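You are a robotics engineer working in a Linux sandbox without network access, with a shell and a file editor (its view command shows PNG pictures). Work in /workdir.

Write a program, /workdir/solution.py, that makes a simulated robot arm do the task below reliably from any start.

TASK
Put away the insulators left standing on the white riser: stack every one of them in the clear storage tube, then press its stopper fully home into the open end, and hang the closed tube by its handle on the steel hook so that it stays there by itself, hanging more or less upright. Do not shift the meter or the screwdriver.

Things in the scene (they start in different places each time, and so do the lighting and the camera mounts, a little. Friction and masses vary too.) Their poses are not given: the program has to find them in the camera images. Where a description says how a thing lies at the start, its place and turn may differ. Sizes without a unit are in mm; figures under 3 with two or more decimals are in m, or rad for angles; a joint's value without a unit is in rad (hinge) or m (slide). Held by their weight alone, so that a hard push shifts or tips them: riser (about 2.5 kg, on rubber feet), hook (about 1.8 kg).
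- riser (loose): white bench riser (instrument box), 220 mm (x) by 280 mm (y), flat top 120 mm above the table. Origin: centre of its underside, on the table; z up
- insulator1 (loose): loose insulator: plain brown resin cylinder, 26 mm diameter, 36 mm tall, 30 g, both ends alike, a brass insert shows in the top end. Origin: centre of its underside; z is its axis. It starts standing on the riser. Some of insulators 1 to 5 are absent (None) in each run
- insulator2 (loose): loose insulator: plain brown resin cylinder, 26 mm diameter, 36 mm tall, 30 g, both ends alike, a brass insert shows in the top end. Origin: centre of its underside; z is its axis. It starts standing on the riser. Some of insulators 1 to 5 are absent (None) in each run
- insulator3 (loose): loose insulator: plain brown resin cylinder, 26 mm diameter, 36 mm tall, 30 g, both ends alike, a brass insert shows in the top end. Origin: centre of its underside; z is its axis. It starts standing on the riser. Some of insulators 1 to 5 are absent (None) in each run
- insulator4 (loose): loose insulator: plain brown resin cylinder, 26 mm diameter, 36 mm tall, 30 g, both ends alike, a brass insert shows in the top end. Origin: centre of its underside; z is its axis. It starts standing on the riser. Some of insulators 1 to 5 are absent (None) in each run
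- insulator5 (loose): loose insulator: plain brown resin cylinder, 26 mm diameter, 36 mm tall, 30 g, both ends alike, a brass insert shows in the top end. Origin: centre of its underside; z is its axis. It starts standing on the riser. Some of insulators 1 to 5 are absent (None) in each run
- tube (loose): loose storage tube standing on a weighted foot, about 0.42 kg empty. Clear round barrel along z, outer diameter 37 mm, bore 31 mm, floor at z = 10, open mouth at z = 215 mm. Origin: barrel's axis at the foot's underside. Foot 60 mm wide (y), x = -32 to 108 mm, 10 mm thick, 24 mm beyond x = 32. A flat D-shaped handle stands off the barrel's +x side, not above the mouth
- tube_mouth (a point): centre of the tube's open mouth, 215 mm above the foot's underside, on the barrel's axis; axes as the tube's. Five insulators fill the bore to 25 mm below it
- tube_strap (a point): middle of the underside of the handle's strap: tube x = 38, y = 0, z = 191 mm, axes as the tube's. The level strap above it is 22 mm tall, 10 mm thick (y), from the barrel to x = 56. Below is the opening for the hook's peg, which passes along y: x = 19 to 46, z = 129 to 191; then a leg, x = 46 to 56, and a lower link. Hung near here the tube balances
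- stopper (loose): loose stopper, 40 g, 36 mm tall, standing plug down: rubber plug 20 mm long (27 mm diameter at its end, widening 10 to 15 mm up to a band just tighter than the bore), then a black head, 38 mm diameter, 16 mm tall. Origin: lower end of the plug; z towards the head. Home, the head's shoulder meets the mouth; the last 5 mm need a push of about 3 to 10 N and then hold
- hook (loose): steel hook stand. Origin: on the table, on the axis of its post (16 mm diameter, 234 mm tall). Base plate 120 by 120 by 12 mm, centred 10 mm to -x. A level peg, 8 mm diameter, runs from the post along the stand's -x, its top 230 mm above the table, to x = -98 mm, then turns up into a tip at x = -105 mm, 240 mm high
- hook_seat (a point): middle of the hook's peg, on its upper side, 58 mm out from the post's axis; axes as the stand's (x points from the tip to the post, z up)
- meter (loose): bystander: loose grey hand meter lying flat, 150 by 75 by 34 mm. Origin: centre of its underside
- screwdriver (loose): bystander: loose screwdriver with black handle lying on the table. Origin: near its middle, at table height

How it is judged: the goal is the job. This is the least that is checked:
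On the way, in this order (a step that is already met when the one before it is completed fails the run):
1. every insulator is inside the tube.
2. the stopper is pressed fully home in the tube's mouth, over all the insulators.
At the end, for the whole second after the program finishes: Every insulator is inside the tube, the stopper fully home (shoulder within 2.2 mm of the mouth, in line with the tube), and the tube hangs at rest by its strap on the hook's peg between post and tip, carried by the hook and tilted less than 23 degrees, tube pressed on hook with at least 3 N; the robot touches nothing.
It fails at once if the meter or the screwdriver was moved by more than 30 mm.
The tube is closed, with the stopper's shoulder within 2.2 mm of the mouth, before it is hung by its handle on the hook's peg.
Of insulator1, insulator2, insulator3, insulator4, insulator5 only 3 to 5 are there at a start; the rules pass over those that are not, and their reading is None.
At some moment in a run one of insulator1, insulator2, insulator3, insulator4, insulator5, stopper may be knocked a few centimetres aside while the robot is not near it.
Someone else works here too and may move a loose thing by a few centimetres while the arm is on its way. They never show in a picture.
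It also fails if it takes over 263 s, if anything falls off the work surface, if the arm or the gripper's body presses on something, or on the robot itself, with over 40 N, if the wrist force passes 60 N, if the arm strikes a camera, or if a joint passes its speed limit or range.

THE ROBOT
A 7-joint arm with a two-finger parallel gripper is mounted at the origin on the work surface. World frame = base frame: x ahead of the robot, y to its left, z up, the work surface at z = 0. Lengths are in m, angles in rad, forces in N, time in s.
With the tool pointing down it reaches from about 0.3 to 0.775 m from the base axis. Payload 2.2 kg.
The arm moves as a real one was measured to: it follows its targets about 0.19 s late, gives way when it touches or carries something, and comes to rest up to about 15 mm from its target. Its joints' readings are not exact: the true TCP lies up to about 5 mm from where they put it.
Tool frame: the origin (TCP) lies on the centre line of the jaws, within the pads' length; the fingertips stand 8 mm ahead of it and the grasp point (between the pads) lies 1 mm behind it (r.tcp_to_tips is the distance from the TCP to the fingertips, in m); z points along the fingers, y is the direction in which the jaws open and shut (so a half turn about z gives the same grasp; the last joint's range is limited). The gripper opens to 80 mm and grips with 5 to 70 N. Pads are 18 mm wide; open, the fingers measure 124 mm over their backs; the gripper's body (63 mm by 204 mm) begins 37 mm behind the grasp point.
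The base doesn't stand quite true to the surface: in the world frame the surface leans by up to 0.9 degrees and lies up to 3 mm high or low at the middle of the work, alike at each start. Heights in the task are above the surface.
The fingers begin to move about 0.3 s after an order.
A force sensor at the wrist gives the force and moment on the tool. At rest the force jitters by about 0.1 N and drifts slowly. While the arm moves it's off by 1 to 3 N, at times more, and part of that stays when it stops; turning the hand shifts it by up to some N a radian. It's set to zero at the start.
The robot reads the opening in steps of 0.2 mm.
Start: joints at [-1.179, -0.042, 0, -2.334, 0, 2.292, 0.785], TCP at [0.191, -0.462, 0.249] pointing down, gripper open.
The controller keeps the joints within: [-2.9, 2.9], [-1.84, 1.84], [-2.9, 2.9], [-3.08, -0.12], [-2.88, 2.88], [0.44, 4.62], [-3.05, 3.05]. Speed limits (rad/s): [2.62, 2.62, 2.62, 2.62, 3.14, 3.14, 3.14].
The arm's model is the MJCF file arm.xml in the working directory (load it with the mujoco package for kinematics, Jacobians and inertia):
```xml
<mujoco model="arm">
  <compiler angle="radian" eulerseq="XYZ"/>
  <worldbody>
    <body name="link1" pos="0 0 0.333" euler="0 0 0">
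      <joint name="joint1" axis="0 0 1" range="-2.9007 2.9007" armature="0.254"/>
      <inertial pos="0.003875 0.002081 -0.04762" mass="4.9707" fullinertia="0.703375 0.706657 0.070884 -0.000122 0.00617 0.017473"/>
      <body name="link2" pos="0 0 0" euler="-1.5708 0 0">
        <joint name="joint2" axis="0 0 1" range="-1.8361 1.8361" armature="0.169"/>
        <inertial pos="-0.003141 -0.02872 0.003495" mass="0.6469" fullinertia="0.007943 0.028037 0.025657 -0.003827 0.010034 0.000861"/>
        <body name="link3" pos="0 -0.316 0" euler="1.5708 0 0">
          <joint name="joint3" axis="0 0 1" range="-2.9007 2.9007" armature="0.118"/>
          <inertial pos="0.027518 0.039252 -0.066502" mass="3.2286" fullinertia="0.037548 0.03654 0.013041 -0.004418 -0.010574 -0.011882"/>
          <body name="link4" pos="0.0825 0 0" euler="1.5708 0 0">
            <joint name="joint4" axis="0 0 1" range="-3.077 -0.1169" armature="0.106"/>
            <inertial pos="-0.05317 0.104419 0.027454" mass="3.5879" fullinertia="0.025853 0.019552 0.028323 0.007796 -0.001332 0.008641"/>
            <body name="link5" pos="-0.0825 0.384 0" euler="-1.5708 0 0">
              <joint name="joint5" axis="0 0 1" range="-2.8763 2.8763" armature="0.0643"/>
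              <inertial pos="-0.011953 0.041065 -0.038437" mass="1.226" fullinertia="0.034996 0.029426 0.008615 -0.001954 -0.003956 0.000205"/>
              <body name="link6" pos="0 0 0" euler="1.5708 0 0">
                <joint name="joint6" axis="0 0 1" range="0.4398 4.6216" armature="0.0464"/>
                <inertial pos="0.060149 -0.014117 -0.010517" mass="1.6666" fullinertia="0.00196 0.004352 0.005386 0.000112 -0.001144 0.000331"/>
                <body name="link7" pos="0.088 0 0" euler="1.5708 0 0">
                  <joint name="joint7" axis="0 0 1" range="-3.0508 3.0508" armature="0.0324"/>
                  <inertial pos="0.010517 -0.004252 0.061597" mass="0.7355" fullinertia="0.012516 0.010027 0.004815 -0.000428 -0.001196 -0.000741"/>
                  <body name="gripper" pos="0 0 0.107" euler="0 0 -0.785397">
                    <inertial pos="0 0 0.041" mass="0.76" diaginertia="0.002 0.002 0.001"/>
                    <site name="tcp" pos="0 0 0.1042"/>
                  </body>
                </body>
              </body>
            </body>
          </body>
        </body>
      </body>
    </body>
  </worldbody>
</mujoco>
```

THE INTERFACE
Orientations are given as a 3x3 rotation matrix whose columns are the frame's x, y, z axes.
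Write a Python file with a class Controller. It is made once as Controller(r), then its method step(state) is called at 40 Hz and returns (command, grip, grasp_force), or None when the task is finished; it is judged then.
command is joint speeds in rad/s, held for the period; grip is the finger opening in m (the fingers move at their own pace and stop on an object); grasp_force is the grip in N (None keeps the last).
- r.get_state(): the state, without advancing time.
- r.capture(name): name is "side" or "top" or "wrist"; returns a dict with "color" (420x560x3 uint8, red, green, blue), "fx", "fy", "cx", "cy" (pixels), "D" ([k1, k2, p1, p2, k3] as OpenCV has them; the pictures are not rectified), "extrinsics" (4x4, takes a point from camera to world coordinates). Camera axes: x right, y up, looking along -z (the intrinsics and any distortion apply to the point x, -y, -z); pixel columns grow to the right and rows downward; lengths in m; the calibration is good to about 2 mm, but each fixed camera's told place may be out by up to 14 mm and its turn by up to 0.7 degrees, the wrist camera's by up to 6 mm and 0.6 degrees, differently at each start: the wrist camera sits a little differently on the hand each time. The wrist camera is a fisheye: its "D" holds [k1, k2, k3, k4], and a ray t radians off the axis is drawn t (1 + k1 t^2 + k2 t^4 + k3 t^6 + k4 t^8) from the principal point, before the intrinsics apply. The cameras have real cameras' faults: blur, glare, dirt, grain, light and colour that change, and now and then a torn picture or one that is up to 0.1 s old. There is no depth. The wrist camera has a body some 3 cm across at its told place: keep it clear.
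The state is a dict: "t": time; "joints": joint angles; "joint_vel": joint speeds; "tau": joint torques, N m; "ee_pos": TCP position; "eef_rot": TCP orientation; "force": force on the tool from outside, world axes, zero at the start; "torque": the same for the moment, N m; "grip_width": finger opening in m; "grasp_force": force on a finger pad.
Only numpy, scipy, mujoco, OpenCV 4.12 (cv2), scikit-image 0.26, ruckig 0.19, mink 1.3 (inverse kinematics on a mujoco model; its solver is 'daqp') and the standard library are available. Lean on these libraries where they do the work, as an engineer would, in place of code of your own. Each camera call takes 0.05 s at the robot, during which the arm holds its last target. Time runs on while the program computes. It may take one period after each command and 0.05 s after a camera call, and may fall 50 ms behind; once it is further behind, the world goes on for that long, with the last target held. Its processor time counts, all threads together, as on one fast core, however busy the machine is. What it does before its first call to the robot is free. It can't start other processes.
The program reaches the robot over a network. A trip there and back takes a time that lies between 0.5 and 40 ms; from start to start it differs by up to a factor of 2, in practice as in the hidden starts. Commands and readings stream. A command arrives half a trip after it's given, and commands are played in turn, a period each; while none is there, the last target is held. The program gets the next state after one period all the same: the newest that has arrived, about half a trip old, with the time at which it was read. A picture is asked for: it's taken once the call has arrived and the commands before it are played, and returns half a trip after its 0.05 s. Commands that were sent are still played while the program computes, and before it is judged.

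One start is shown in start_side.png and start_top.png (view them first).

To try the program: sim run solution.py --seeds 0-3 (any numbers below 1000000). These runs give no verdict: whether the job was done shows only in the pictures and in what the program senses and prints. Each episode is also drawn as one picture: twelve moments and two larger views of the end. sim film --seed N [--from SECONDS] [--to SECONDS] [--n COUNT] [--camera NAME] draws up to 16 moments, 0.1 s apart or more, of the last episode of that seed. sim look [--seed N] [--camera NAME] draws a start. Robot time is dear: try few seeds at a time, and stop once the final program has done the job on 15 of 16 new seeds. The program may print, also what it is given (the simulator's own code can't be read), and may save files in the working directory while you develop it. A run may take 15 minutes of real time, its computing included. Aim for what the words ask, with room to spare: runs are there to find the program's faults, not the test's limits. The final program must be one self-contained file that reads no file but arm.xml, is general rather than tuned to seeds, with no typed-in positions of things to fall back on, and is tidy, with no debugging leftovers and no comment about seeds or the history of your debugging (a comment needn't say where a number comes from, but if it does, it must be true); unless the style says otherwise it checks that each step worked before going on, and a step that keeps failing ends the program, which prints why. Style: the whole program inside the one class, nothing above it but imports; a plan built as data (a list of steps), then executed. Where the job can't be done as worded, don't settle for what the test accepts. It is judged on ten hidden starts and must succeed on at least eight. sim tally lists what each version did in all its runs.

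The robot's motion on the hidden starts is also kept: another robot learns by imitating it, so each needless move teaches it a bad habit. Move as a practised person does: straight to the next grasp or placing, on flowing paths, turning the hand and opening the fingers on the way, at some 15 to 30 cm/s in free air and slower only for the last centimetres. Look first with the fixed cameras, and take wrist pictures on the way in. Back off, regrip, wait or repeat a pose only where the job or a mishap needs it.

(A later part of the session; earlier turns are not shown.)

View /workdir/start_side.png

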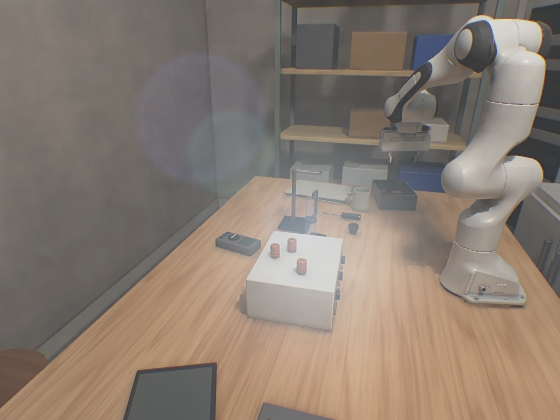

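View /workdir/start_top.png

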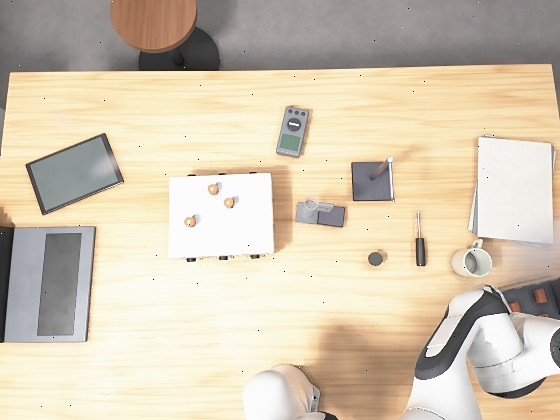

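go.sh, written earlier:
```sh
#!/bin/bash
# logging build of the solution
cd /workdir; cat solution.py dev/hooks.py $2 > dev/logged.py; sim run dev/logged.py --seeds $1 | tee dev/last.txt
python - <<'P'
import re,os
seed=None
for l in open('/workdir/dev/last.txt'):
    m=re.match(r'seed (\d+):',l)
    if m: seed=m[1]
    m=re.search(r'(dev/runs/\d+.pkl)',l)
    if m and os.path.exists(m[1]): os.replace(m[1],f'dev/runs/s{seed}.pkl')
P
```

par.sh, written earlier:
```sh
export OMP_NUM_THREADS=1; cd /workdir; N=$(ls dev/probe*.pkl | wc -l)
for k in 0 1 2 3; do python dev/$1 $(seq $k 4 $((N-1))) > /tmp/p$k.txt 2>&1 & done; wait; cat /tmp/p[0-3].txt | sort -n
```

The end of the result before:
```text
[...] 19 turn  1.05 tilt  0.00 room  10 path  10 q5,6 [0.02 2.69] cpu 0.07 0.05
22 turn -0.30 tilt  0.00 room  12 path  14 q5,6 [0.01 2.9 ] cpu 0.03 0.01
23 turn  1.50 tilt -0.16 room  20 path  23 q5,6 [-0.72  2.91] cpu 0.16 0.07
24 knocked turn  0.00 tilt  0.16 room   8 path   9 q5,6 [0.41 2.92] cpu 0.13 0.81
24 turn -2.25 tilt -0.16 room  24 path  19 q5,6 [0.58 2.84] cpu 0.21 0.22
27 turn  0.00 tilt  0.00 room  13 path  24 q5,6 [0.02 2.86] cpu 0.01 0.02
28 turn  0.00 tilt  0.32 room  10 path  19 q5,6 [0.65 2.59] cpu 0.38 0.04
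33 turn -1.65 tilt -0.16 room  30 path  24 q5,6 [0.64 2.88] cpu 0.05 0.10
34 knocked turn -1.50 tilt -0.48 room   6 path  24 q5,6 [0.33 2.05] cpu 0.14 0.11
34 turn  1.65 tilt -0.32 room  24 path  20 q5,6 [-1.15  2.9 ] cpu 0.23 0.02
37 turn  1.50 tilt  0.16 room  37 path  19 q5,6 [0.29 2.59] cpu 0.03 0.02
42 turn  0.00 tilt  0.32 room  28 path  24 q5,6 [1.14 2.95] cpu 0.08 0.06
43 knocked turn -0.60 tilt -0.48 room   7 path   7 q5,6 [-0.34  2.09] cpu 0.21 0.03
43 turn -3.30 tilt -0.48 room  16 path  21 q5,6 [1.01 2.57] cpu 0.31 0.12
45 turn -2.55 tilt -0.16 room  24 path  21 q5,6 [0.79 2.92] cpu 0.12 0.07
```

```bash
cd /workdir && export OMP_NUM_THREADS=1; python - <<'E'
import sys; sys.path.insert(0,'dev'); import edit; from edit import *
rep('WRIST_SKIN = 0.042','WRIST_SKIN = 0.046')
rep('1000 * max(0, 0.01 - room)','1000 * max(0, 0.012 - room)')
save()
E
bash dev/par.sh t21.py;  bash dev/go.sh 218,229; python dev/sum.py 218 229; awk 'length>120' solution.py
```

```text
0 turn -0.90 tilt  0.00 room  14 path  14 q5,6 [0.01 2.71] cpu 0.02 0.07
2 turn  1.80 tilt -0.16 room  32 path  20 q5,6 [-0.32  2.94] cpu 0.06 0.05
7 turn  0.15 tilt  0.00 room  16 path  12 q5,6 [0.02 2.74] cpu 0.01 0.05
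10 turn -0.15 tilt  0.00 room  11 path  17 q5,6 [0.04 2.94] cpu 0.01 0.01
12 turn -0.45 tilt  0.00 room  60 path  17 q5,6 [0.06 2.94] cpu 0.01 0.01
18 turn -0.45 tilt  0.48 room  31 path  20 q5,6 [1.2  2.68] cpu 0.35 0.07
19 turn -0.60 tilt  0.16 room  20 path  19 q5,6 [0.3 2.9] cpu 0.05 0.05
22 turn  0.00 tilt  0.48 room  28 path  25 q5,6 [1.39 2.69] cpu 0.17 0.06
23 turn  1.50 tilt -0.16 room  20 path  23 q5,6 [-0.72  2.91] cpu 0.19 0.05
24 knocked turn -1.65 tilt -0.48 room   8 path  24 q5,6 [0.52 2.25] cpu 0.17 0.13
24 turn -2.25 tilt -0.16 room  24 path  19 q5,6 [0.58 2.84] cpu 0.19 0.22
27 turn -0.90 tilt -0.16 room  16 path  15 q5,6 [0.16 2.63] cpu 0.07 0.05
28 turn  0.00 tilt  0.48 room  22 path  19 q5,6 [0.85 2.48] cpu 0.36 0.03
33 turn -1.65 tilt -0.16 room  30 path  24 q5,6 [0.64 2.88] cpu 0.11 0.14
34 knocked turn -1.50 tilt -0.48 room   2 path  24 q5,6 [0.33 2.05] cpu 0.42 0.15
34 turn  1.65 tilt -0.32 room  24 path  20 q5,6 [-1.15  2.9 ] cpu 0.26 0.03
37 turn  1.50 tilt  0.16 room  37 path  19 q5,6 [0.29 2.59] cpu 0.04 0.03
42 turn  0.00 tilt  0.32 room  28 path  24 q5,6 [1.14 2.95] cpu 0.08 0.08
43 knocked turn -0.60 tilt -0.48 room   7 path   7 q5,6 [-0.34  2.09] cpu 0.28 0.05
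43 turn -3.30 tilt -0.48 room  12 path  21 q5,6 [1.01 2.57] cpu 0.63 0.13
45 turn -2.55 tilt -0.16 room  24 path  21 q5,6 [0.79 2.92] cpu 0.15 0.09
seed 218: ran (47.46 s, 0.43 s of it while the program computed)
  peaks (forces smoothed over 0.04 s; joint_speed as a share of its limit): {'wrist_N': 21.55, 'joint_speed': 0.44}; upsets: ['tube was moved 30 mm at 7.4 s', 'insulator5 knocked at 13.9 s']
  printed:
    22.7 s, 'check_riser': an insulator is still out; trying again.
    Done after 46.1 s: 4 insulators in the closed tube, which hangs on the hook.
    dev/runs/225987425.pkl mount [ 0.7 -2.5 -2.4  3.9 -4.4 -2.1] joints [  0.1  -0.1   0.    1.6  11.7  -1.9 -15.9] plane [-2.4 14.4 -2.2] swell -0.2
seed 229: ran (43.88 s, 0.55 s of it while the program computed)
  peaks (forces smoothed over 0.04 s; joint_speed as a share of its limit): {'wrist_N': 20.02, 'joint_speed': 0.41}
  printed:
    Done after 42.5 s: 4 insulators in the closed tube, which hangs on the hook.
    dev/runs/226004989.pkl mount [ 4.1 -4.  -0.7  3.7 -4.1 -4.8] joints [  2.2   0.5   1.1  -0.7  17.7   2.  -18.9] plane [-3.9  7.2 -2.4] swell -0.25
seed 218 drawn, picture: /workdir/pics/film_93_218.png
seed 229 drawn, picture: /workdir/pics/film_93_229.png
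2 run
#### seed 218 70 pics
  7.64 MOVED tube way0 [ 16.7 -22.8  -0.4]
  8.82 ENTRY track [-0.4 -0.1] F=[-0.3 -1.   0.2]
 15.47 ENTRY track [-0. -0.] F=[-0.2 -0.6  0.2]
 22.20 ENTRY track [-0.1  0. ] F=[-0.1 -0.6  0.1]
 28.27 ENTRY track [-0.2 -0. ] F=[ 0.1 -0.9 -0. ]
 35.26 ENTRY track [-0.1 -0.2] F=[ 0.9 -0.9  0.2]
 35.91 PROUD -0.9 F=[-2.3 -1.4 21.7]
 43.88 SEAT dz=-0.4 F=[-0.4 -0.3  0.9]
 45.19 HUNG q=0.54 p=[-1.29 -0.75 -0.65] tilt=0.7 | looks 11 until  46.08 ptp [0.54 3.73 0.71]
#### seed 229 102 pics
  7.42 ENTRY track [ 0.2 -0.1] F=[-0.7  0.1 -0.3]
 13.41 ENTRY track [-0.3 -0.1] F=[ 0.2  0.1 -0.1]
 18.25 ENTRY track [-0.1 -0.2] F=[ 0.1  0.3 -0.4]
 23.76 ENTRY track [-0.2 -0.4] F=[-0.4  0.4 -0.3]
 30.32 ENTRY track [-0.2  0.3] F=[ 0.1  0.3 -0.3]
 31.18 PROUD -0.2 F=[ 0.5 -0.9 20. ]
 36.44 SEAT dz=-0.1 F=[-1.   1.3  1.1]
 37.78 HUNG q=0.59 p=[ 0.47 -1.   -1.2 ] tilt=0.7 | looks 52 until  42.49 ptp [2.33 5.7  1.05]
```

```bash
cd /workdir && python dev/ev.py 218 12 25 | cut -c1-150; grep -n "def displace" -A12 solution.py; grep -n "def settled" -B8 -A6 solution.py
```

```text
 12.63 PIC 18 wrist v=0.000
 12.63    pads q=0.68 sh=1.00 L=40 sur=0.3 lag=0 d=[-0.1  0.   0. ]
 12.63    held q=0.64 sh=0.62 L=86 sur=2.8 lag=0 d=[-1.2 -0.  -1.1]
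 12.63 === drop_in
 13.53 PIC 19 wrist v=0.315
 13.55    riser q=0.67 sh=0.70 L=298 sur=0.1 lag=0 d=[ 0.   0.  -0.1 -0. ]
 13.55    stopper q=0.86 sh=1.00 L=45 sur=0.1 lag=2 d=[ 0. -0.  0.  0.]
 13.55    hook q=0.73 sh=0.70 L=186 sur=0.3 lag=4 d=[ 0. -0. -0.  0.]
 13.55    tube q=0.71 sh=1.00 L=304 sur=0.4 lag=7 d=[0.  0.  0.2 0. ]
 13.55 stroke [ 0.  -0.   0.  -0.   0.1 -0.2]
 14.29 PIC 20 wrist v=0.269
 14.34    hook q=0.92 sh=0.61 L=252 sur=0.1 lag=2 d=[0. 0. 0. 0.]
 14.34    stopper q=0.90 sh=1.00 L=52 sur=0.1 lag=2 d=[-0.  0.  0.  0.]
 14.34    riser q=0.78 sh=0.87 L=328 sur=0.4 lag=4 d=[-0.  -0.1  0.2  0. ]
 14.34    tube q=0.71 sh=1.00 L=401 sur=1.5 lag=5 d=[ 0.1 -0.   0.4  0. ]
 14.34 stroke [ 0.   0.   0.  -0.1 -0.  -0.3]
 14.78 PIC 21 wrist v=0.120
 14.78    tube q=0.56 sh=0.86 L=302 sur=4.3 lag=0 d=[-0.  -0.   0.5  0. ]
 14.78 stroke [ 0.   0.   0.1 -0.4 -0.3 -0. ]
 14.78 stroke [  0.3  -0.  -30.3   0.2  -0.    0.3]
 15.47 PIC 22 wrist v=0.051
 15.47    tube q=0.67 sh=0.77 L=314 sur=1.3 lag=12 d=[ 0.1 -0.1  0.5  0. ]
 15.47 ENTRY track [-0. -0.] F=[-0.2 -0.6  0.2]
 15.57 PIC 23 top
 15.57      weak insulator q=0.00 sh=1.00 L=37
 15.64      weak insulator q=0.55 sh=1.00 L=38
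 15.64      weak insulator q=0.00 sh=1.00 L=39
 15.64      weak insulator q=0.00 sh=1.00 L=38
 15.67      weak insulator q=0.00 sh=1.00 L=38
 15.67      weak stopper None
 15.67    insulator 3 q=0.81 sh=1.00 L=40 sur=0.0 lag=12 d=[-0.  0.  0.  0.]
 15.67    riser q=0.89 sh=1.00 L=375 sur=0.5 lag=12 d=[ 0.   0.1 -0.3 -0. ]
 15.67      weak lying insulator q=0.00 sh=1.00 L=46
 15.67      weak lying insulator q=0.48 sh=1.00 L=47
 15.67      weak lying insulator q=0.58 sh=1.00 L=47
 15.67      weak lying insulator q=0.00 sh=1.00 L=47
 15.67      weak lying insulator q=0.31 sh=1.00 L=47
 15.67      weak lying insulator q=0.38 sh=1.00 L=46
 15.67      weak lying insulator q=0.34 sh=1.00 L=46
 15.67      weak lying insulator q=0.35 sh=1.00 L=46
 15.67    insulator 5 q=0.76 sh=1.00 L=38 sur=0.0 lag=12 d=[ 0.1  0.1 -0.   0. ]
 15.67      weak lying insulator q=0.45 sh=0.88 L=40
 15.67      weak lying insulator q=0.39 sh=0.79 L=35
 15.67      weak lying insulator q=0.00 sh=0.81 L=38
 15.67      weak lying insulator q=0.00 sh=0.88 L=41
 15.67      weak lying insulator q=0.00 sh=0.88 L=41
 15.67      weak lying insulator q=0.00 sh=0.69 L=32
 15.67      weak lying insulator q=0.00 sh=0.60 L=28
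 15.67      weak lying insulator q=0.00 sh=0.52 L=25
 15.97 PIC 24 wrist v=0.001
 15.97      weak stopper None
 15.97    hook q=0.83 sh=0.65 L=318 sur=0.4 lag=-0 d=[ 0.1  0.1 -0.5  0. ]
 15.97    tube q=0.63 sh=0.86 L=372 sur=0.7 lag=-0 d=[ 0.4 -0.1  0.7 -0. ]
 15.97 === pick
 16.94 PIC 25 wrist v=0.269
 16.97    insulator 3 q=0.98 sh=0.81 L=44 sur=0.1 lag=-3 d=[ 0. -0.  0. -0.]
 16.97    stopper q=0.80 sh=0.81 L=46 sur=0.0 lag=-2 d=[-0.  0.  0. -0.]
 16.97    hook q=0.88 sh=0.60 L=263 sur=0.1 lag=-3 d=[ 0.  -0.   0.1 -0. ]
 16.97    riser q=0.82 sh=0.80 L=327 sur=0.2 lag=-4 d=[-0.  -0.  -0.1  0. ]
 16.97    tube q=0.65 sh=1.00 L=448 sur=2.0 lag=-2 d=[-0.  -0.   1.3  0. ]
 16.97 stroke [ 0.   0.  -0.   0.  -0.1 -0.5]
 17.68 PIC 26 wrist v=0.270
 17.68    hook q=0.88 sh=0.77 L=219 sur=0.6 lag=-9 d=[ 0.  -0.1  0.1 -0. ]
 17.68    stopper q=0.89 sh=1.00 L=46 sur=0.1 lag=-11 d=[-0.  -0.1  0.   0. ]
 17.68    tube q=0.72 sh=1.00 L=311 sur=0.6 lag=-13 d=[-0.   0.1  0.2  0. ]
 17.68    insulator 3 q=0.82 sh=1.00 L=70 sur=0.4 lag=-9 d=[ 0.   0.1 -0.   0. ]
 17.68    riser q=0.84 sh=0.78 L=315 sur=1.1 lag=-7 d=[-0.1  0.1  0.1  0. ]
 17.68 stroke [-0.   0.1  0.2  0.1 -0.2 -0.1]
 18.18 PIC 27 wrist v=0.180
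 18.18    insulator 3 q=0.69 sh=1.00 L=91 sur=0.1 lag=-6 d=[-0.  -0.1  0.   0. ]
 18.18    riser q=0.85 sh=0.71 L=287 sur=0.4 lag=-8 d=[ 0.1 -0.   0.3  0. ]
 18.18    insulator 5 q=0.79 sh=1.00 L=98 sur=0.3 lag=-8 d=[ 0.6  0.2 -0.  -0. ]
 18.18 stroke [-0.  -0.  -0.  -0.2  0.1 -0.1]
 18.18 stroke [  0.3  -0.1 -27.    0.2   0.1   0.3]
 19.29 PIC 28 wrist v=0.000
 19.29    pads q=0.67 sh=1.00 L=40 sur=0.0 lag=0 d=[-0.  0.  0.]
 19.29    held q=0.72 sh=0.62 L=86 sur=1.7 lag=0 d=[-0.9 -0.1 -0.8]
 19.29 === drop_in
 20.28 PIC 29 wrist v=0.285
 20.28    hook q=0.80 sh=0.80 L=227 sur=0.1 lag=2 d=[ 0. -0.  0. -0.]
 20.28    stopper q=0.82 sh=1.00 L=46 sur=0.1 lag=3 d=[-0. -0.  0.  0.]
 20.28    riser q=0.86 sh=0.82 L=357 sur=0.4 lag=7 d=[-0.1 -0.  -0.   0. ]
 20.28    tube q=0.69 sh=1.00 L=303 sur=0.4 lag=10 d=[ 0.  -0.   0.1  0. ]
 20.28 stroke [ 0.  -0.   0.  -0.  -0.  -0.2]
 21.02 PIC 30 wrist v=0.271
 21.02    stopper q=0.90 sh=1.00 L=52 sur=0.1 lag=1 d=[-0. -0.  0.  0.]
 21.02    riser q=0.86 sh=0.89 L=341 sur=0.1 lag=4 d=[-0. -0. -0.  0.]
 21.02    tube q=0.68 sh=1.00 L=394 sur=1.0 lag=6 d=[ 0.1 -0.1  0.2 -0. ]
 21.02 stroke [-0. -0. -0. -0.  0. -0.]
 21.53 PIC 31 wrist v=0.114
 21.53    tube q=0.58 sh=0.88 L=307 sur=1.9 lag=-2 d=[-0.   0.  -0.4  0. ]
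 21.53 stroke [-0.1 -0.  -0.  -0.2 -0.2  0. ]
 21.53 stroke [  0.3  -0.  -30.4   0.3  -0.    0.4]
 22.20 PIC 32 wrist v=0.051
 22.20    tube q=0.65 sh=0.79 L=322 sur=0.8 lag=4 d=[ 0.1 -0.   1.9  0. ]
 22.20 ENTRY track [-0.1  0. ] F=[-0.1 -0.6  0.1]
 22.28 PIC 33 top
 22.28      weak stopper None
 22.28    insulator 5 q=0.77 sh=1.00 L=38 sur=0.1 lag=4 d=[-0.1 -0.   0.  -0. ]
 22.28    riser q=0.88 sh=1.00 L=375 sur=0.3 lag=4 d=[ 0.   0.  -0.2 -0. ]
 22.70 PIC 34 wrist v=0.000
 22.70      weak stopper None
 22.70    hook q=0.83 sh=0.65 L=316 sur=0.9 lag=-0 d=[0.1 0.  0.  0. ]
 22.70    tube q=0.62 sh=0.86 L=373 sur=0.8 lag=-0 d=[ 0.1  0.   0.6 -0. ]
 22.70 === pick
 23.31 PIC 35 wrist v=0.261
 23.31      weak stopper None
 23.31    insulator 5 q=0.98 sh=0.76 L=45 sur=0.1 lag=-4 d=[-0. -0. -0. -0.]
 23.31    riser q=0.79 sh=0.82 L=293 sur=0.7 lag=-6 d=[ 0.  -0.   0.2  0. ]
 23.31    tube q=0.58 sh=0.88 L=392 sur=2.6 lag=1 d=[-0.  0.  0.  0.]
 23.31 stroke [-0.  -0.1 -0.   0.1 -0.1  0. ]
 24.05 PIC 36 wrist v=0.271
 24.05    stopper q=0.90 sh=1.00 L=48 sur=0.1 lag=-5 d=[ 0. -0. -0.  0.]
 24.05    insulator 5 q=0.84 sh=1.00 L=72 sur=0.0 lag=-4 d=[-0.  0.  0.  0.]
 24.05    riser q=0.79 sh=0.80 L=341 sur=0.5 lag=-6 d=[-0.  0.  0.  0.]
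 24.05    tube q=0.74 sh=1.00 L=363 sur=0.8 lag=-6 d=[ 0.   0.1 -0.1  0. ]
 24.05 stroke [-0.  -0.   0.2  0.2 -0.3 -0.1]
 24.56 PIC 37 wrist v=0.174
 24.56    insulator 5 q=0.70 sh=1.00 L=93 sur=0.1 lag=-8 d=[-0.1 -0.   0.   0. ]
 24.56    riser q=0.68 sh=0.64 L=294 sur=1.6 lag=-9 d=[ 0.1  0.1 -0.1 -0. ]
 24.56 stroke [-0.1  0.2  0.2 -0.1 -0.2 -0. ]
 24.56 stroke [  0.3  -0.  -27.    0.3   0.1   0.3]
1507:    def displace(self, picture, name, match, matched):
1508-        """Starts afresh on a thing that is not where it was. The riser takes unmatched insulators along."""
1509-        thing = self.things[name]
1510-        R, p = self.pose(name)
1511-        self.reset(thing.index[:2], match.p[:2], [0.03, 0.03])
1512-        if thing.kind not in self.ROUND:
1513-            turn = np.arctan2(match.R[:, 0] @ R[:, 1], match.R[:, 0] @ R[:, 0])
1514-            self.reset(thing.index[2:3], self.yaw_of(name) + turn, [0.2])
1515-        self.absorb(picture, name, match)
1516-        thing.votes, thing.pinned = np.roll(thing.votes, -match.way), False
1517-        if name == "riser":
1518-            R_new, p_new = self.pose(name)
1519-            for other in [n for n in self.insulators() if n not in matched and self.pose(n)[1][2] > self.RISER_TOP / 2]:
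1494-        if not self.convincing(matches[best], name, 0.04):
1495-            return match
1496-        thing.votes += scores / picture.blur ** 2
1497-        if best != np.argmax(thing.votes):
1498-            return None
1499-        matches[best].way = best
1500-        return matches[best]
1501-
1502:    def settled(self, name):
1503-        """Whether it is beyond doubt which way round a thing stands."""
1504-        votes = self.things[name].votes
1505-        return np.all(votes[0] > votes[1:] + 150)
1506-
1507-    def displace(self, picture, name, match, matched):
1508-        """Starts afresh on a thing that is not where it was. The riser takes unmatched insulators along."""
```

```bash
cd /workdir && python - <<'E'
import ast,re
s=open('solution.py').read(); t=ast.parse(s)
print([type(n).__name__ for n in t.body])
c=t.body[-1]
for n in c.body:
    names=[n.name] if isinstance(n,ast.FunctionDef) else [x.id for x in getattr(n,'targets',[]) if isinstance(x,ast.Name)]
    for k in names:
        if not re.search(r'self\.'+k+r'\b',s): print('unused',k)
for f in [n for n in c.body if isinstance(n,ast.FunctionDef)]:
    st={x.id for x in ast.walk(f) if isinstance(x,ast.Name) and isinstance(x.ctx,ast.Store)}|{a.arg for a in f.args.args}
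    ld={x.id for x in ast.walk(f) if isinstance(x,ast.Name) and isinstance(x.ctx,ast.Load)}
    if st-ld-{'_'}: print(f.name,st-ld)
E
grep -n -i -E "seed|debug|todo|open\(|imwrite" solution.py; sed -n 322,332p solution.py; cp solution.py dev/v12.py; sim run solution.py --seeds 400-403
```

```text
['Import', 'Import', 'ImportFrom', 'ImportFrom', 'Import', 'Import', 'Import', 'ImportFrom', 'ClassDef']
unused __init__
unused step
        if problem:
            return problem

        yield from self.until(self.end_time() - 0.1)
        self.touching = True
        for push in (20.0, 30.0, 38.0):
            self.lift_goal = -push
            deadline, firm = self.now + 1.5, 0
            while firm < 5 and self.now < deadline:
                resting = abs(self.twist()[2]) < 0.002
                firm = firm + 1 if resting and (self.force() - unloaded)[2] > 0.75 * push else 0
seed 400: ran (47.38 s, 0.72 s of it while the program computed)
  peaks (forces smoothed over 0.04 s; joint_speed as a share of its limit): {'wrist_N': 22.1, 'joint_speed': 0.34}
  printed:
    Done after 46.1 s: 5 insulators in the closed tube, which hangs on the hook.
seed 401: ran (42.18 s, 0.6 s of it while the program computed)
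  peaks (forces smoothed over 0.04 s; joint_speed as a share of its limit): {'wrist_N': 21.12, 'joint_speed': 0.37}
  printed:
    Done after 40.9 s: 3 insulators in the closed tube, which hangs on the hook.
seed 402: ran (48.63 s, 1.02 s of it while the program computed)
  peaks (forces smoothed over 0.04 s; joint_speed as a share of its limit): {'wrist_N': 19.63, 'joint_speed': 0.49}; upsets: ['tube was moved 20 mm at 7.3 s']
  printed:
    Done after 47.3 s: 5 insulators in the closed tube, which hangs on the hook.
seed 403: ran (45.83 s, 0.63 s of it while the program computed)
  peaks (forces smoothed over 0.04 s; joint_speed as a share of its limit): {'wrist_N': 21.59, 'joint_speed': 0.54}; upsets: ['insulator2 knocked at 7.3 s', 'tube was moved 28 mm at 8.0 s']
  printed:
    9.0 s, 'drop_in insulator 3': the piece met the rim; trying again.
    Done after 44.5 s: 4 insulators in the closed tube, which hangs on the hook.
seed 400 drawn, picture: /workdir/pics/film_97_400.png
seed 401 drawn, picture: /workdir/pics/film_97_401.png
seed 402 drawn, picture: /workdir/pics/film_97_402.png
seed 403 drawn, picture: /workdir/pics/film_97_403.png
4 run
```

```bash
cd /workdir && sim run solution.py --seeds 404-407; python dev/ends.py 400 401 402 403 404 405 406 407
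```

View /workdir/dev/T.png

```text
seed 404: ran (51.23 s, 0.85 s of it while the program computed)
  peaks (forces smoothed over 0.04 s; joint_speed as a share of its limit): {'wrist_N': 19.41, 'joint_speed': 0.48}
  printed:
    Done after 49.9 s: 5 insulators in the closed tube, which hangs on the hook.
seed 405: ran (37.98 s, 0.64 s of it while the program computed)
  peaks (forces smoothed over 0.04 s; joint_speed as a share of its limit): {'wrist_N': 21.96, 'joint_speed': 0.42}
  printed:
    Done after 36.7 s: 3 insulators in the closed tube, which hangs on the hook.
seed 406: ran (49.36 s, 0.61 s of it while the program computed)
  peaks (forces smoothed over 0.04 s; joint_speed as a share of its limit): {'wrist_N': 21.67, 'joint_speed': 0.45}; upsets: ['stopper knocked at 21.7 s']
  printed:
    26.0 s, 'pick stopper': the stopper is not where it was; trying again.
    Done after 48.0 s: 3 insulators in the closed tube, which hangs on the hook.
seed 407: ran (36.81 s, 0.54 s of it while the program computed)
  peaks (forces smoothed over 0.04 s; joint_speed as a share of its limit): {'wrist_N': 20.68, 'joint_speed': 0.34}
  printed:
    Done after 35.5 s: 3 insulators in the closed tube, which hangs on the hook.
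seed 404 drawn, picture: /workdir/pics/film_101_404.png
seed 405 drawn, picture: /workdir/pics/film_101_405.png
seed 406 drawn, picture: /workdir/pics/film_101_406.png
seed 407 drawn, picture: /workdir/pics/film_101_407.png
4 run
```

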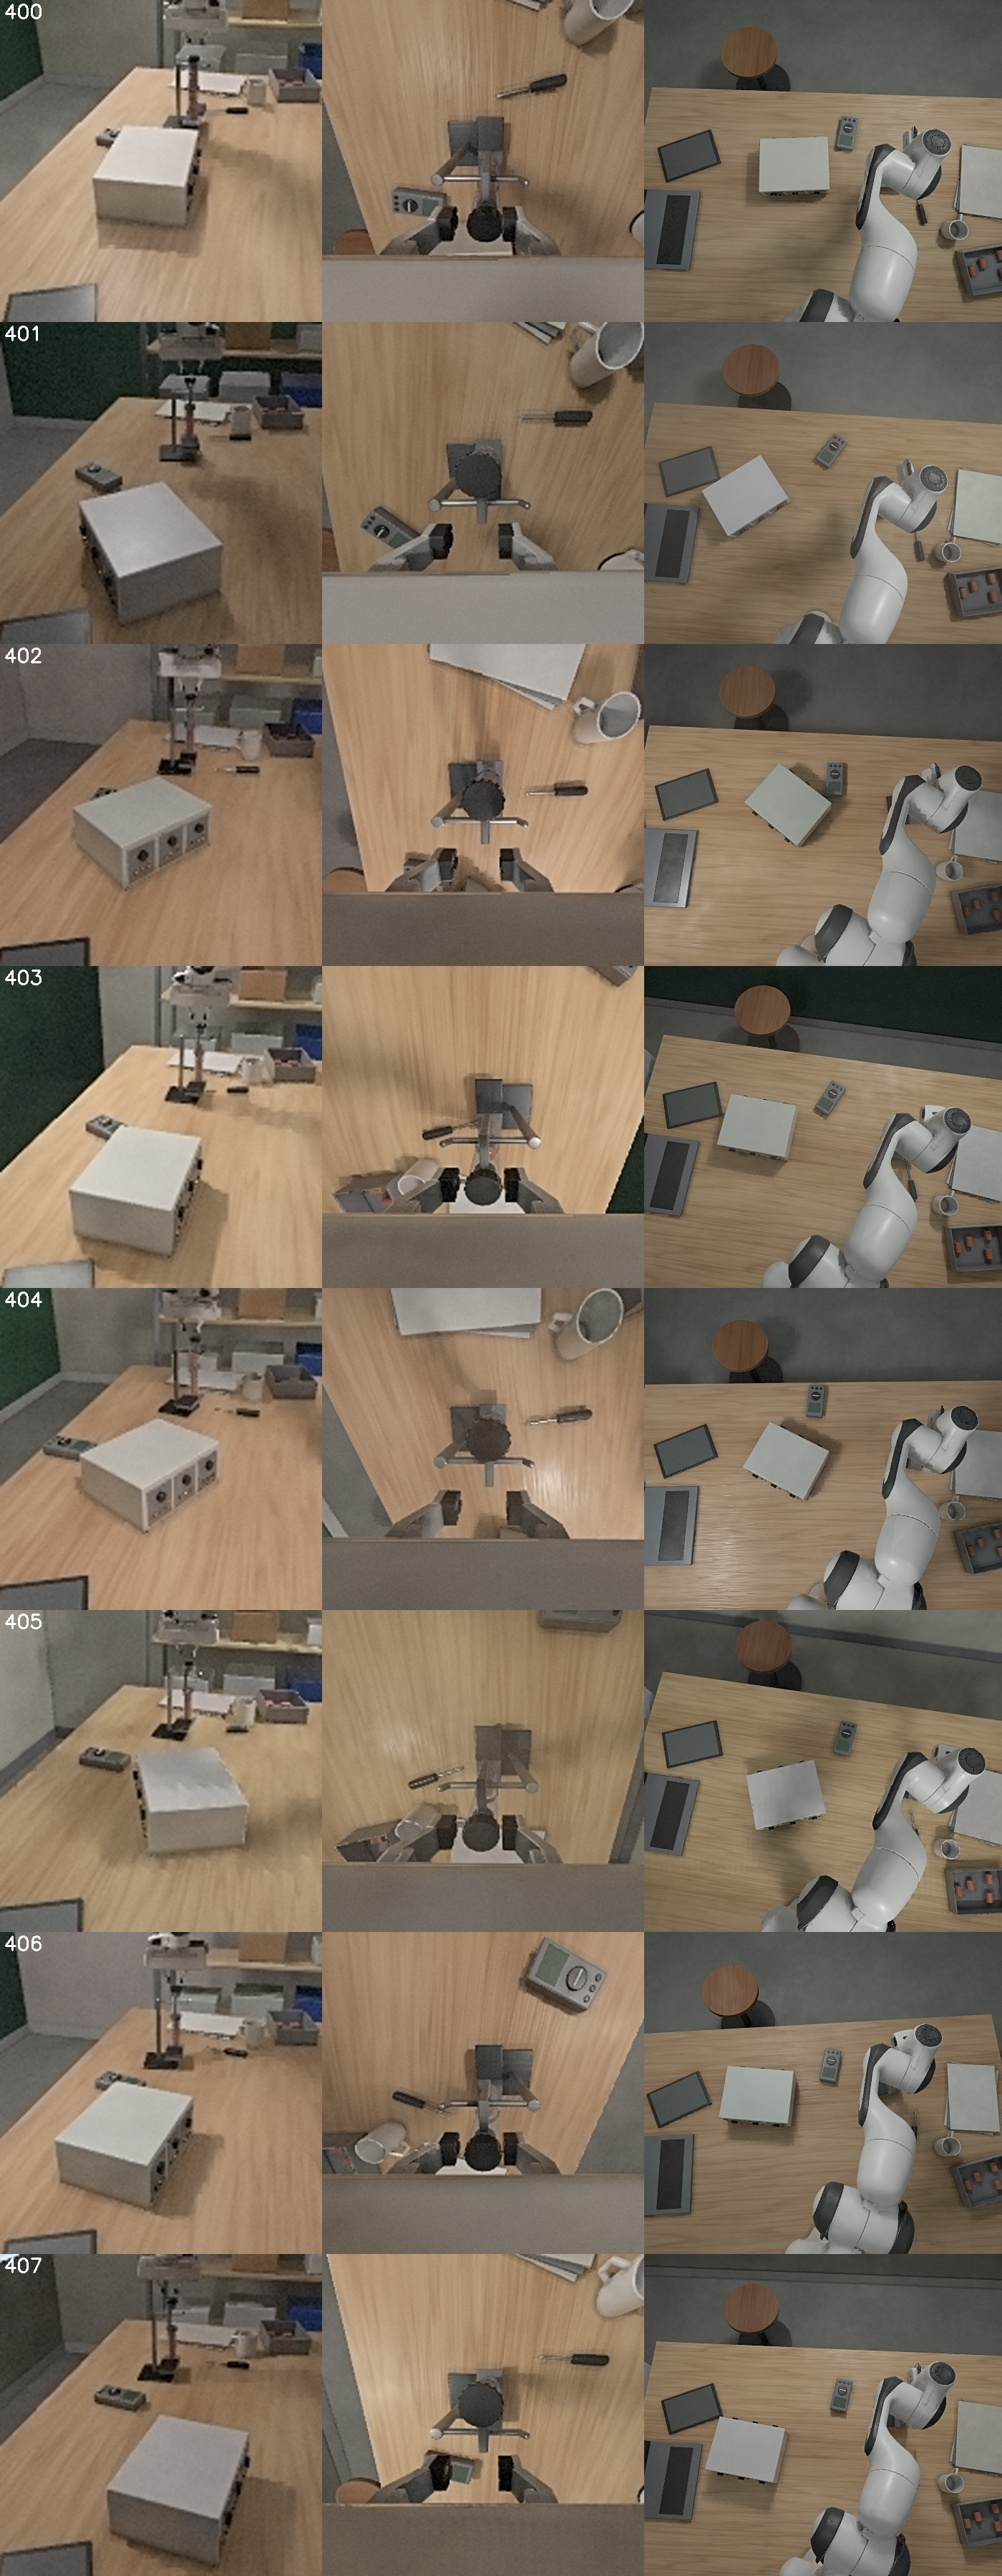

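```bash
cd /workdir && sim run solution.py --seeds 408-411
```

```bash
cd /workdir && sim film --seed 406 --from 21 --to 37 --n 16 --camera top
```

```text
seed 408: ran (42.82 s, 0.61 s of it while the program computed)
  peaks (forces smoothed over 0.04 s; joint_speed as a share of its limit): {'wrist_N': 20.11, 'joint_speed': 0.4}; upsets: ['tube was moved 26 mm at 6.5 s']
  printed:
    Done after 41.5 s: 4 insulators in the closed tube, which hangs on the hook.
seed 409: ran (37.01 s, 0.33 s of it while the program computed)
  peaks (forces smoothed over 0.04 s; joint_speed as a share of its limit): {'wrist_N': 20.09, 'joint_speed': 0.47}
  printed:
    Done after 35.7 s: 3 insulators in the closed tube, which hangs on the hook.
seed 410: ran (44.87 s, 0.45 s of it while the program computed)
  peaks (forces smoothed over 0.04 s; joint_speed as a share of its limit): {'wrist_N': 19.58, 'joint_speed': 0.62}
  printed:
    Done after 43.6 s: 3 insulators in the closed tube, which hangs on the hook.
seed 411: ran (47.77 s, 0.69 s of it while the program computed)
  peaks (forces smoothed over 0.04 s; joint_speed as a share of its limit): {'wrist_N': 21.73, 'joint_speed': 0.58}; upsets: ['insulator4 knocked at 13.9 s']
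  printed:
    Done after 46.5 s: 4 insulators in the closed tube, which hangs on the hook.
seed 408 drawn, picture: /workdir/pics/film_105_408.png
seed 409 drawn, picture: /workdir/pics/film_105_409.png
seed 410 drawn, picture: /workdir/pics/film_105_410.png
seed 411 drawn, picture: /workdir/pics/film_105_411.png
4 run
```

```text
picture: /workdir/pics/part_5_406.png
```

View /workdir/pics/part_5_406.png

```bash
cd /workdir && sim run solution.py --seeds 412-415; python dev/ends.py 408 409 410 411 412 413 414 415
```

View /workdir/dev/T.png

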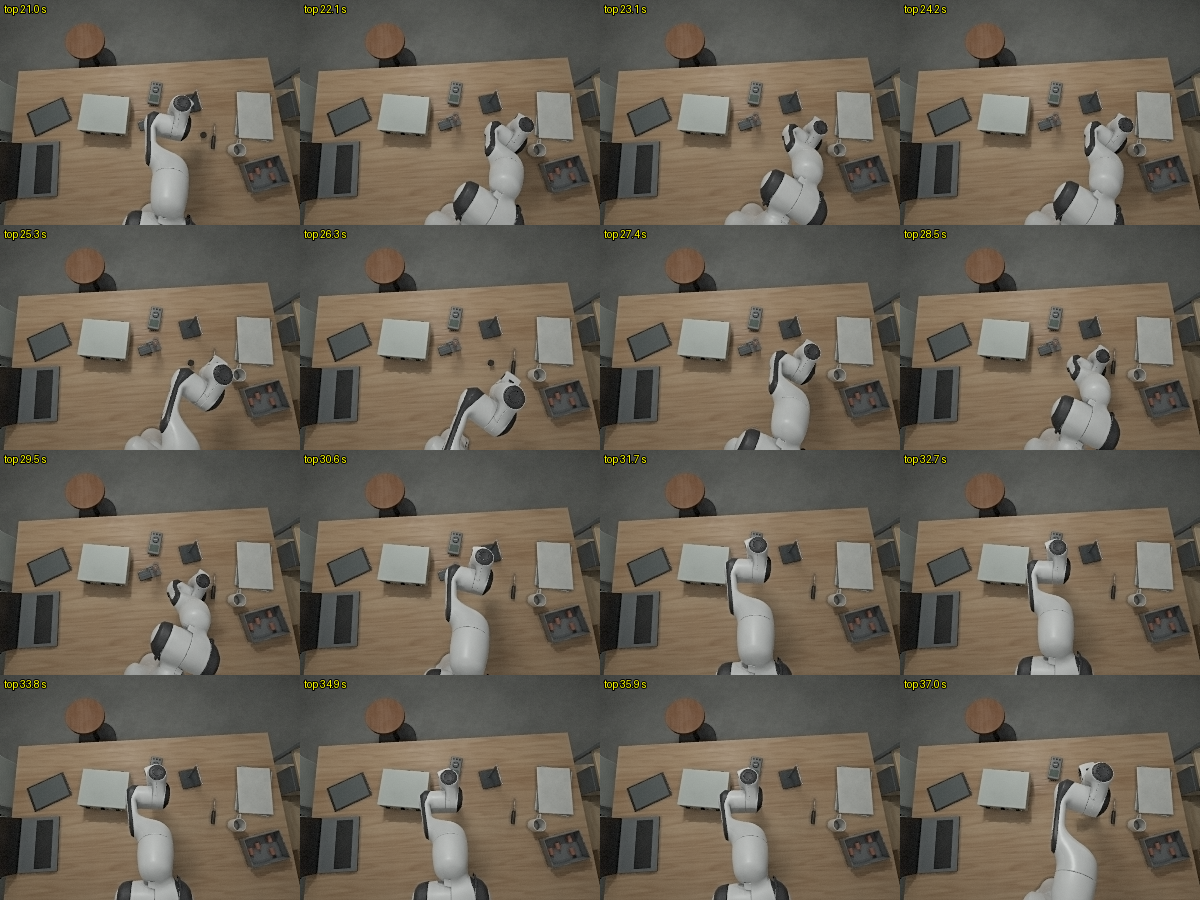

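```text
seed 412: ran (41.73 s, 0.29 s of it while the program computed)
  peaks (forces smoothed over 0.04 s; joint_speed as a share of its limit): {'wrist_N': 21.18, 'joint_speed': 0.4}; upsets: ['stopper knocked at 13.2 s']
  printed:
    Done after 40.4 s: 4 insulators in the closed tube, which hangs on the hook.
seed 413: ran (50.97 s, 0.57 s of it while the program computed)
  peaks (forces smoothed over 0.04 s; joint_speed as a share of its limit): {'wrist_N': 22.66, 'joint_speed': 0.4}
  printed:
    32.4 s, 'press_stopper': the piece met the rim; trying again.
    Done after 49.7 s: 4 insulators in the closed tube, which hangs on the hook.
seed 414: ran (44.91 s, 0.3 s of it while the program computed)
  peaks (forces smoothed over 0.04 s; joint_speed as a share of its limit): {'wrist_N': 23.23, 'joint_speed': 0.42}; upsets: ['insulator3 knocked at 36.8 s']
  printed:
    Done after 43.6 s: 3 insulators in the closed tube, which hangs on the hook.
seed 415: ran (35.38 s, 0.38 s of it while the program computed)
  peaks (forces smoothed over 0.04 s; joint_speed as a share of its limit): {'wrist_N': 20.43, 'joint_speed': 0.6}
  printed:
    Done after 34.1 s: 3 insulators in the closed tube, which hangs on the hook.
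seed 412 drawn, picture: /workdir/pics/film_109_412.png
seed 413 drawn, picture: /workdir/pics/film_109_413.png
seed 414 drawn, picture: /workdir/pics/film_109_414.png
seed 415 drawn, picture: /workdir/pics/film_109_415.png
4 run
```

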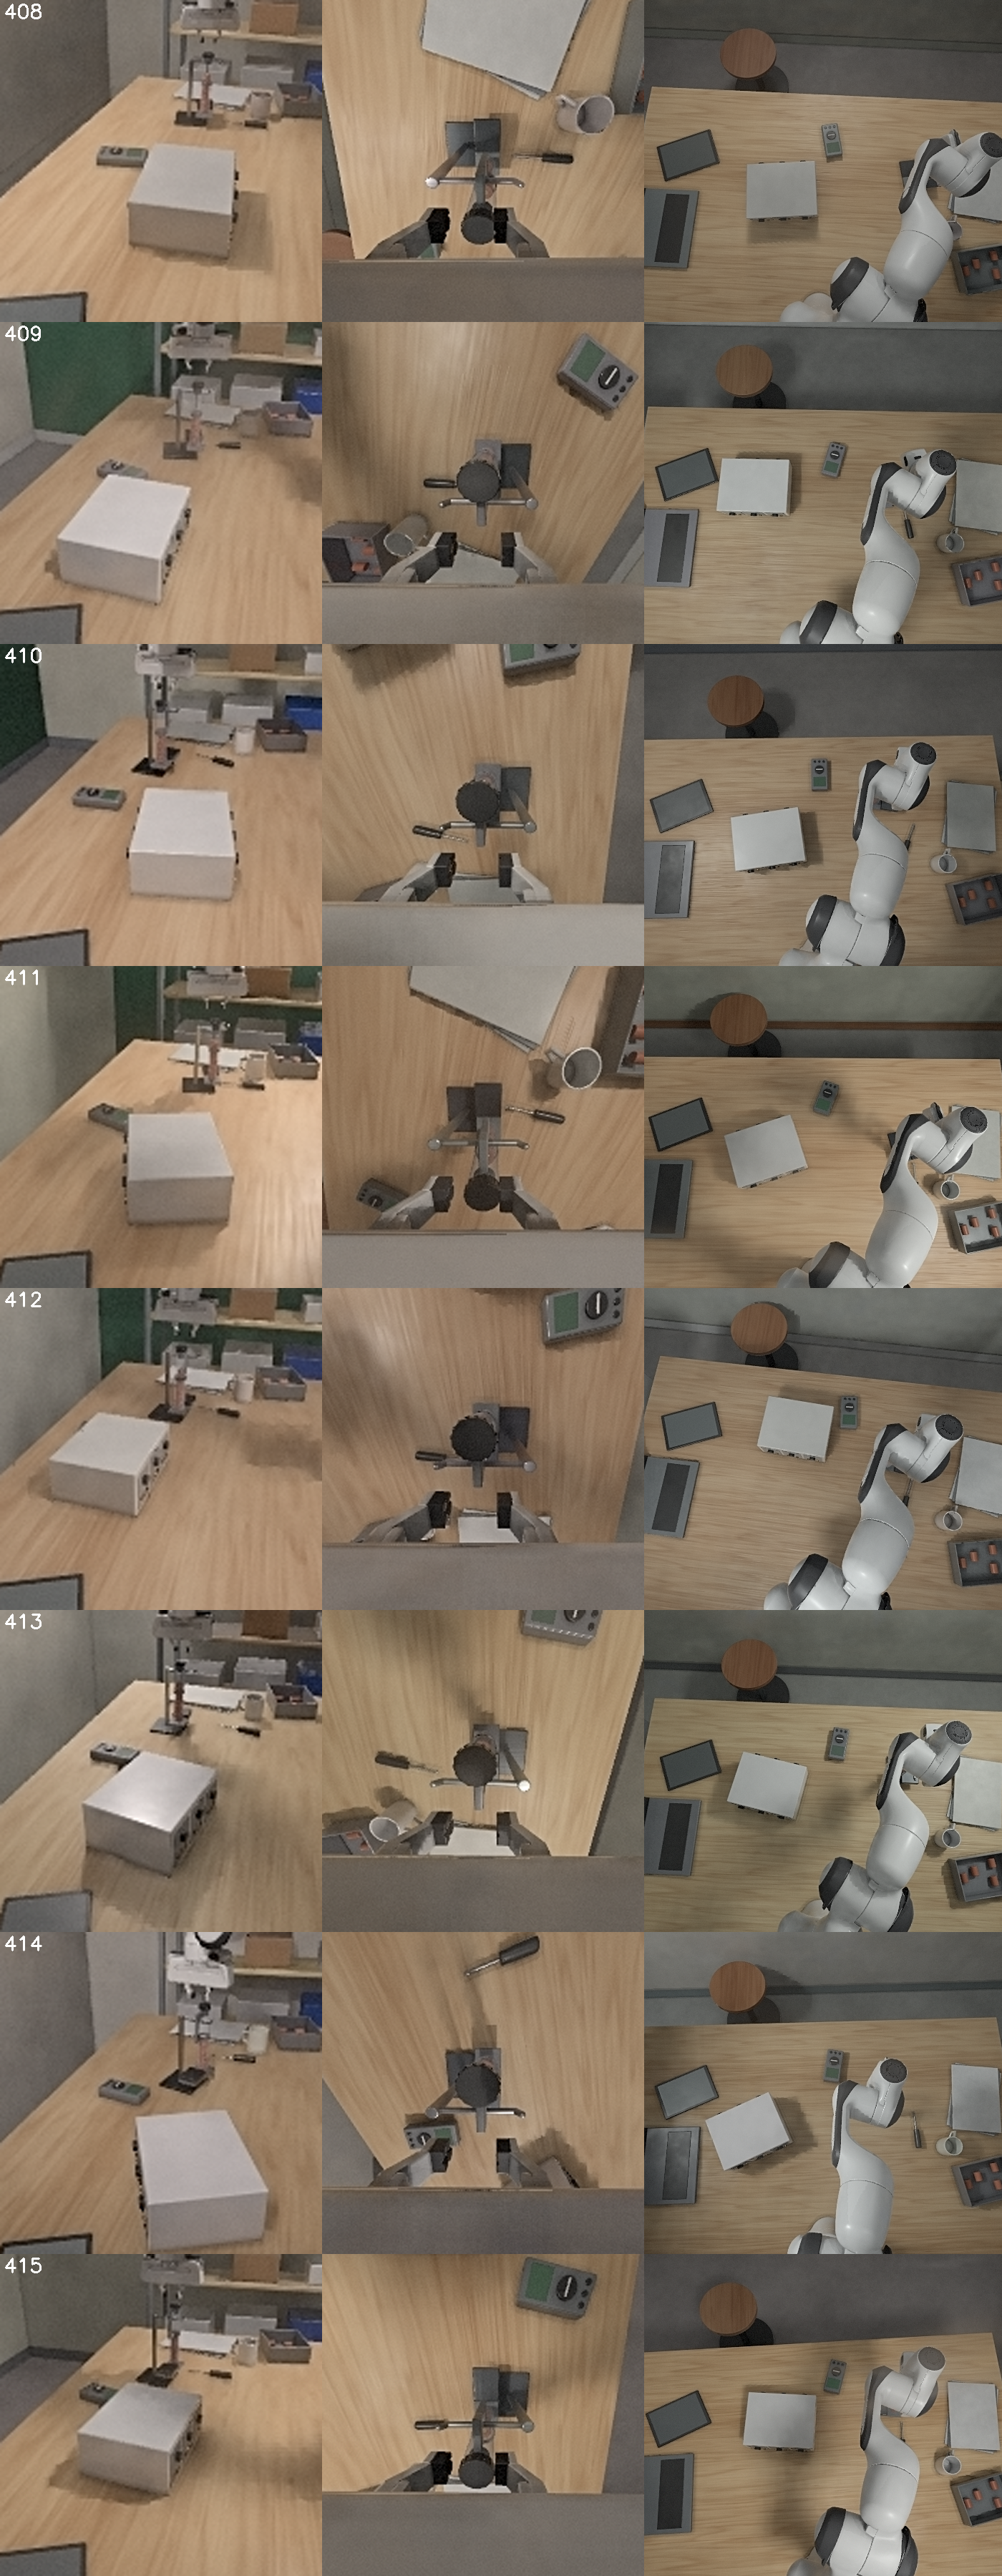

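```bash
cd /workdir && cmp solution.py dev/v12.py && sim tally | tail -25; python - <<'E'
import cv2,glob,numpy as np
L=[]
for s in range(400,416):
    f=sorted(glob.glob(f'pics/film_*_{s}.png'))[-1]; im=cv2.imread(f)
    a=cv2.resize(im[60:200,60:260],None,fx=2,fy=2,interpolation=cv2.INTER_CUBIC); cv2.putText(a,str(s),(5,22),0,.8,(255,255,255),2); L.append(a)
cv2.imwrite('dev/P.png',np.vstack([np.hstack(L[k:k+4]) for k in range(0,16,4)]))
E
```

View /workdir/dev/P.png

```text
versions 1-11: 30 runs
version 12, dev/logged.py: 2 runs, on seeds 11-12; peak wrist force 23 N, highest fall 154 mm
version 13, solution.py: 4 runs, on seeds 11,100-102; peak wrist force 21 N, highest fall 138 mm
version 14, dev/probe2.py: 32 runs, on seeds 101-102,200-229; peak wrist force 0 N, highest fall 0 mm
version 15, dev/logged.py: 3 runs, on seeds 101-102,211; peak wrist force 22 N, highest fall 164 mm
version 16, dev/logged.py: 4 runs, on seeds 103-106; peak wrist force 22 N, highest fall 155 mm
version 17, solution.py: 8 runs, on seeds 300-307; peak wrist force 28 N, highest fall 155 mm
version 18, dev/logged.py: 2 runs, on seeds 304,307; peak wrist force 22 N, highest fall 155 mm
version 19, dev/logged.py: 2 runs, on seeds 212,304; peak wrist force 21 N, highest fall 138 mm
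version 20, dev/logged.py: 2 runs, on seeds 202,227; peak wrist force 22 N, highest fall 139 mm
version 21, dev/logged.py: 2 runs, on seeds 218,227; peak wrist force 22 N, highest fall 141 mm
version 22, dev/logged.py: 2 runs, on seeds 218,229; peak wrist force 22 N, highest fall 154 mm
version 23, solution.py as it stands: 16 runs, on seeds 400-415; peak wrist force 23 N, highest fall 163 mm
```

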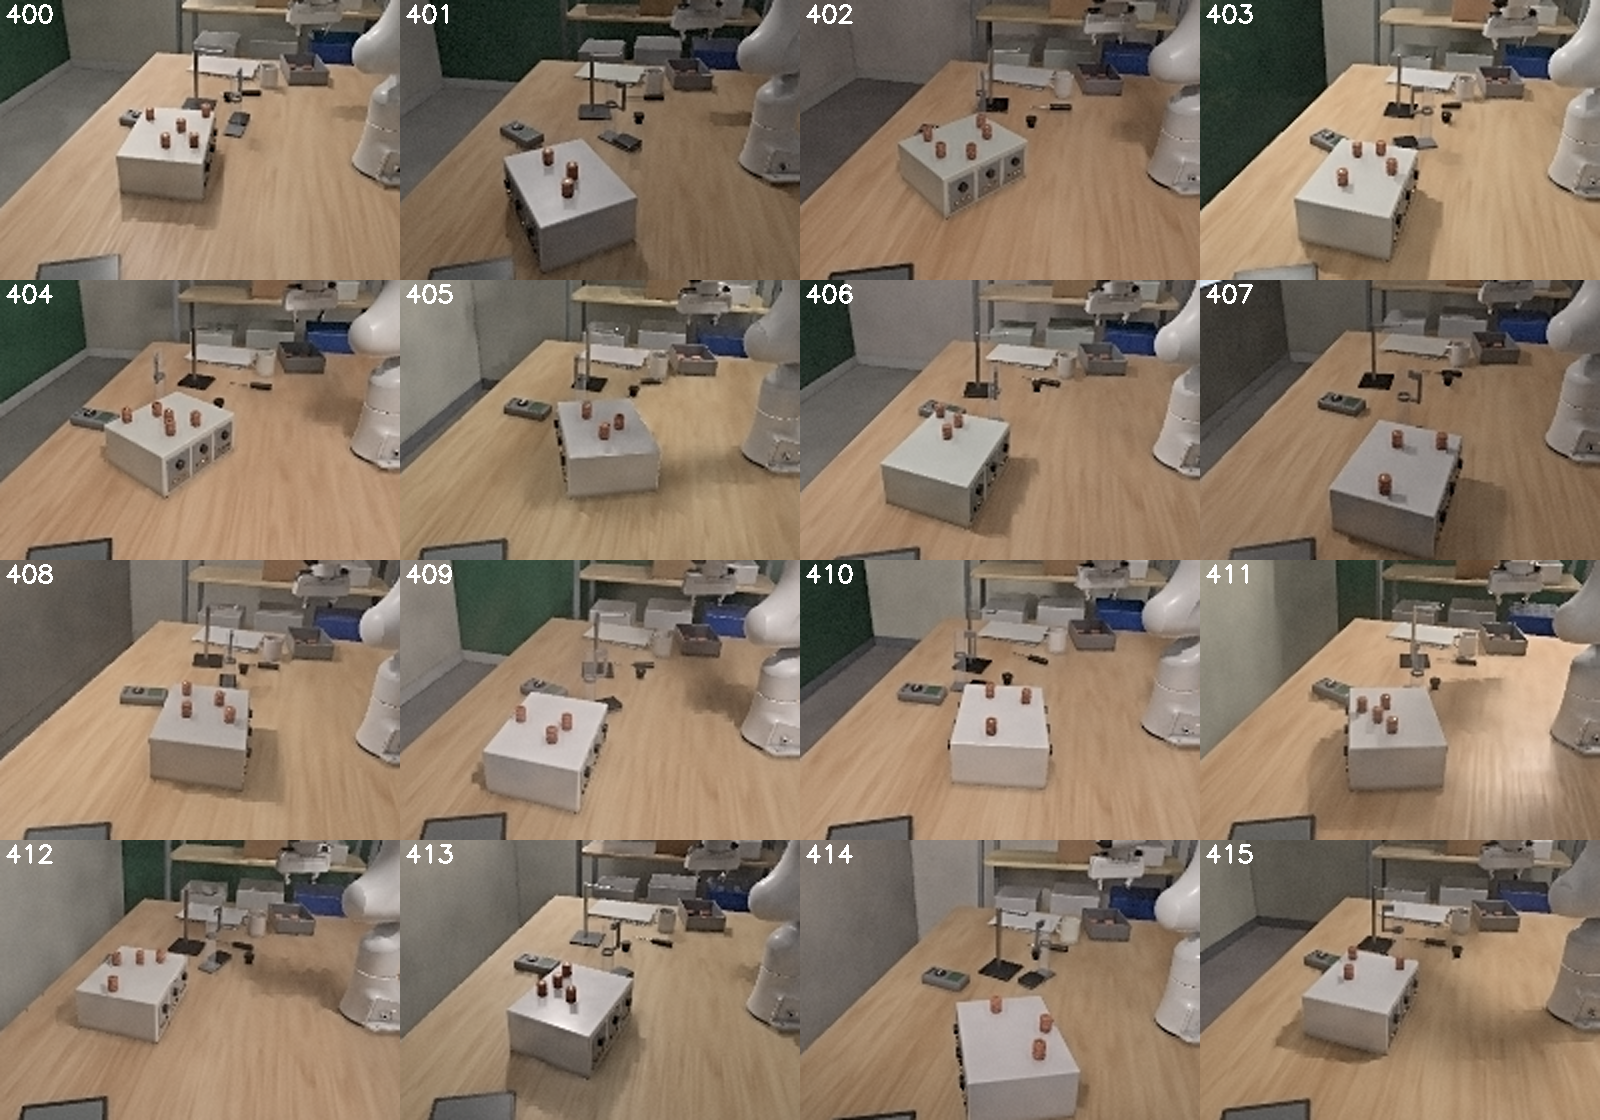

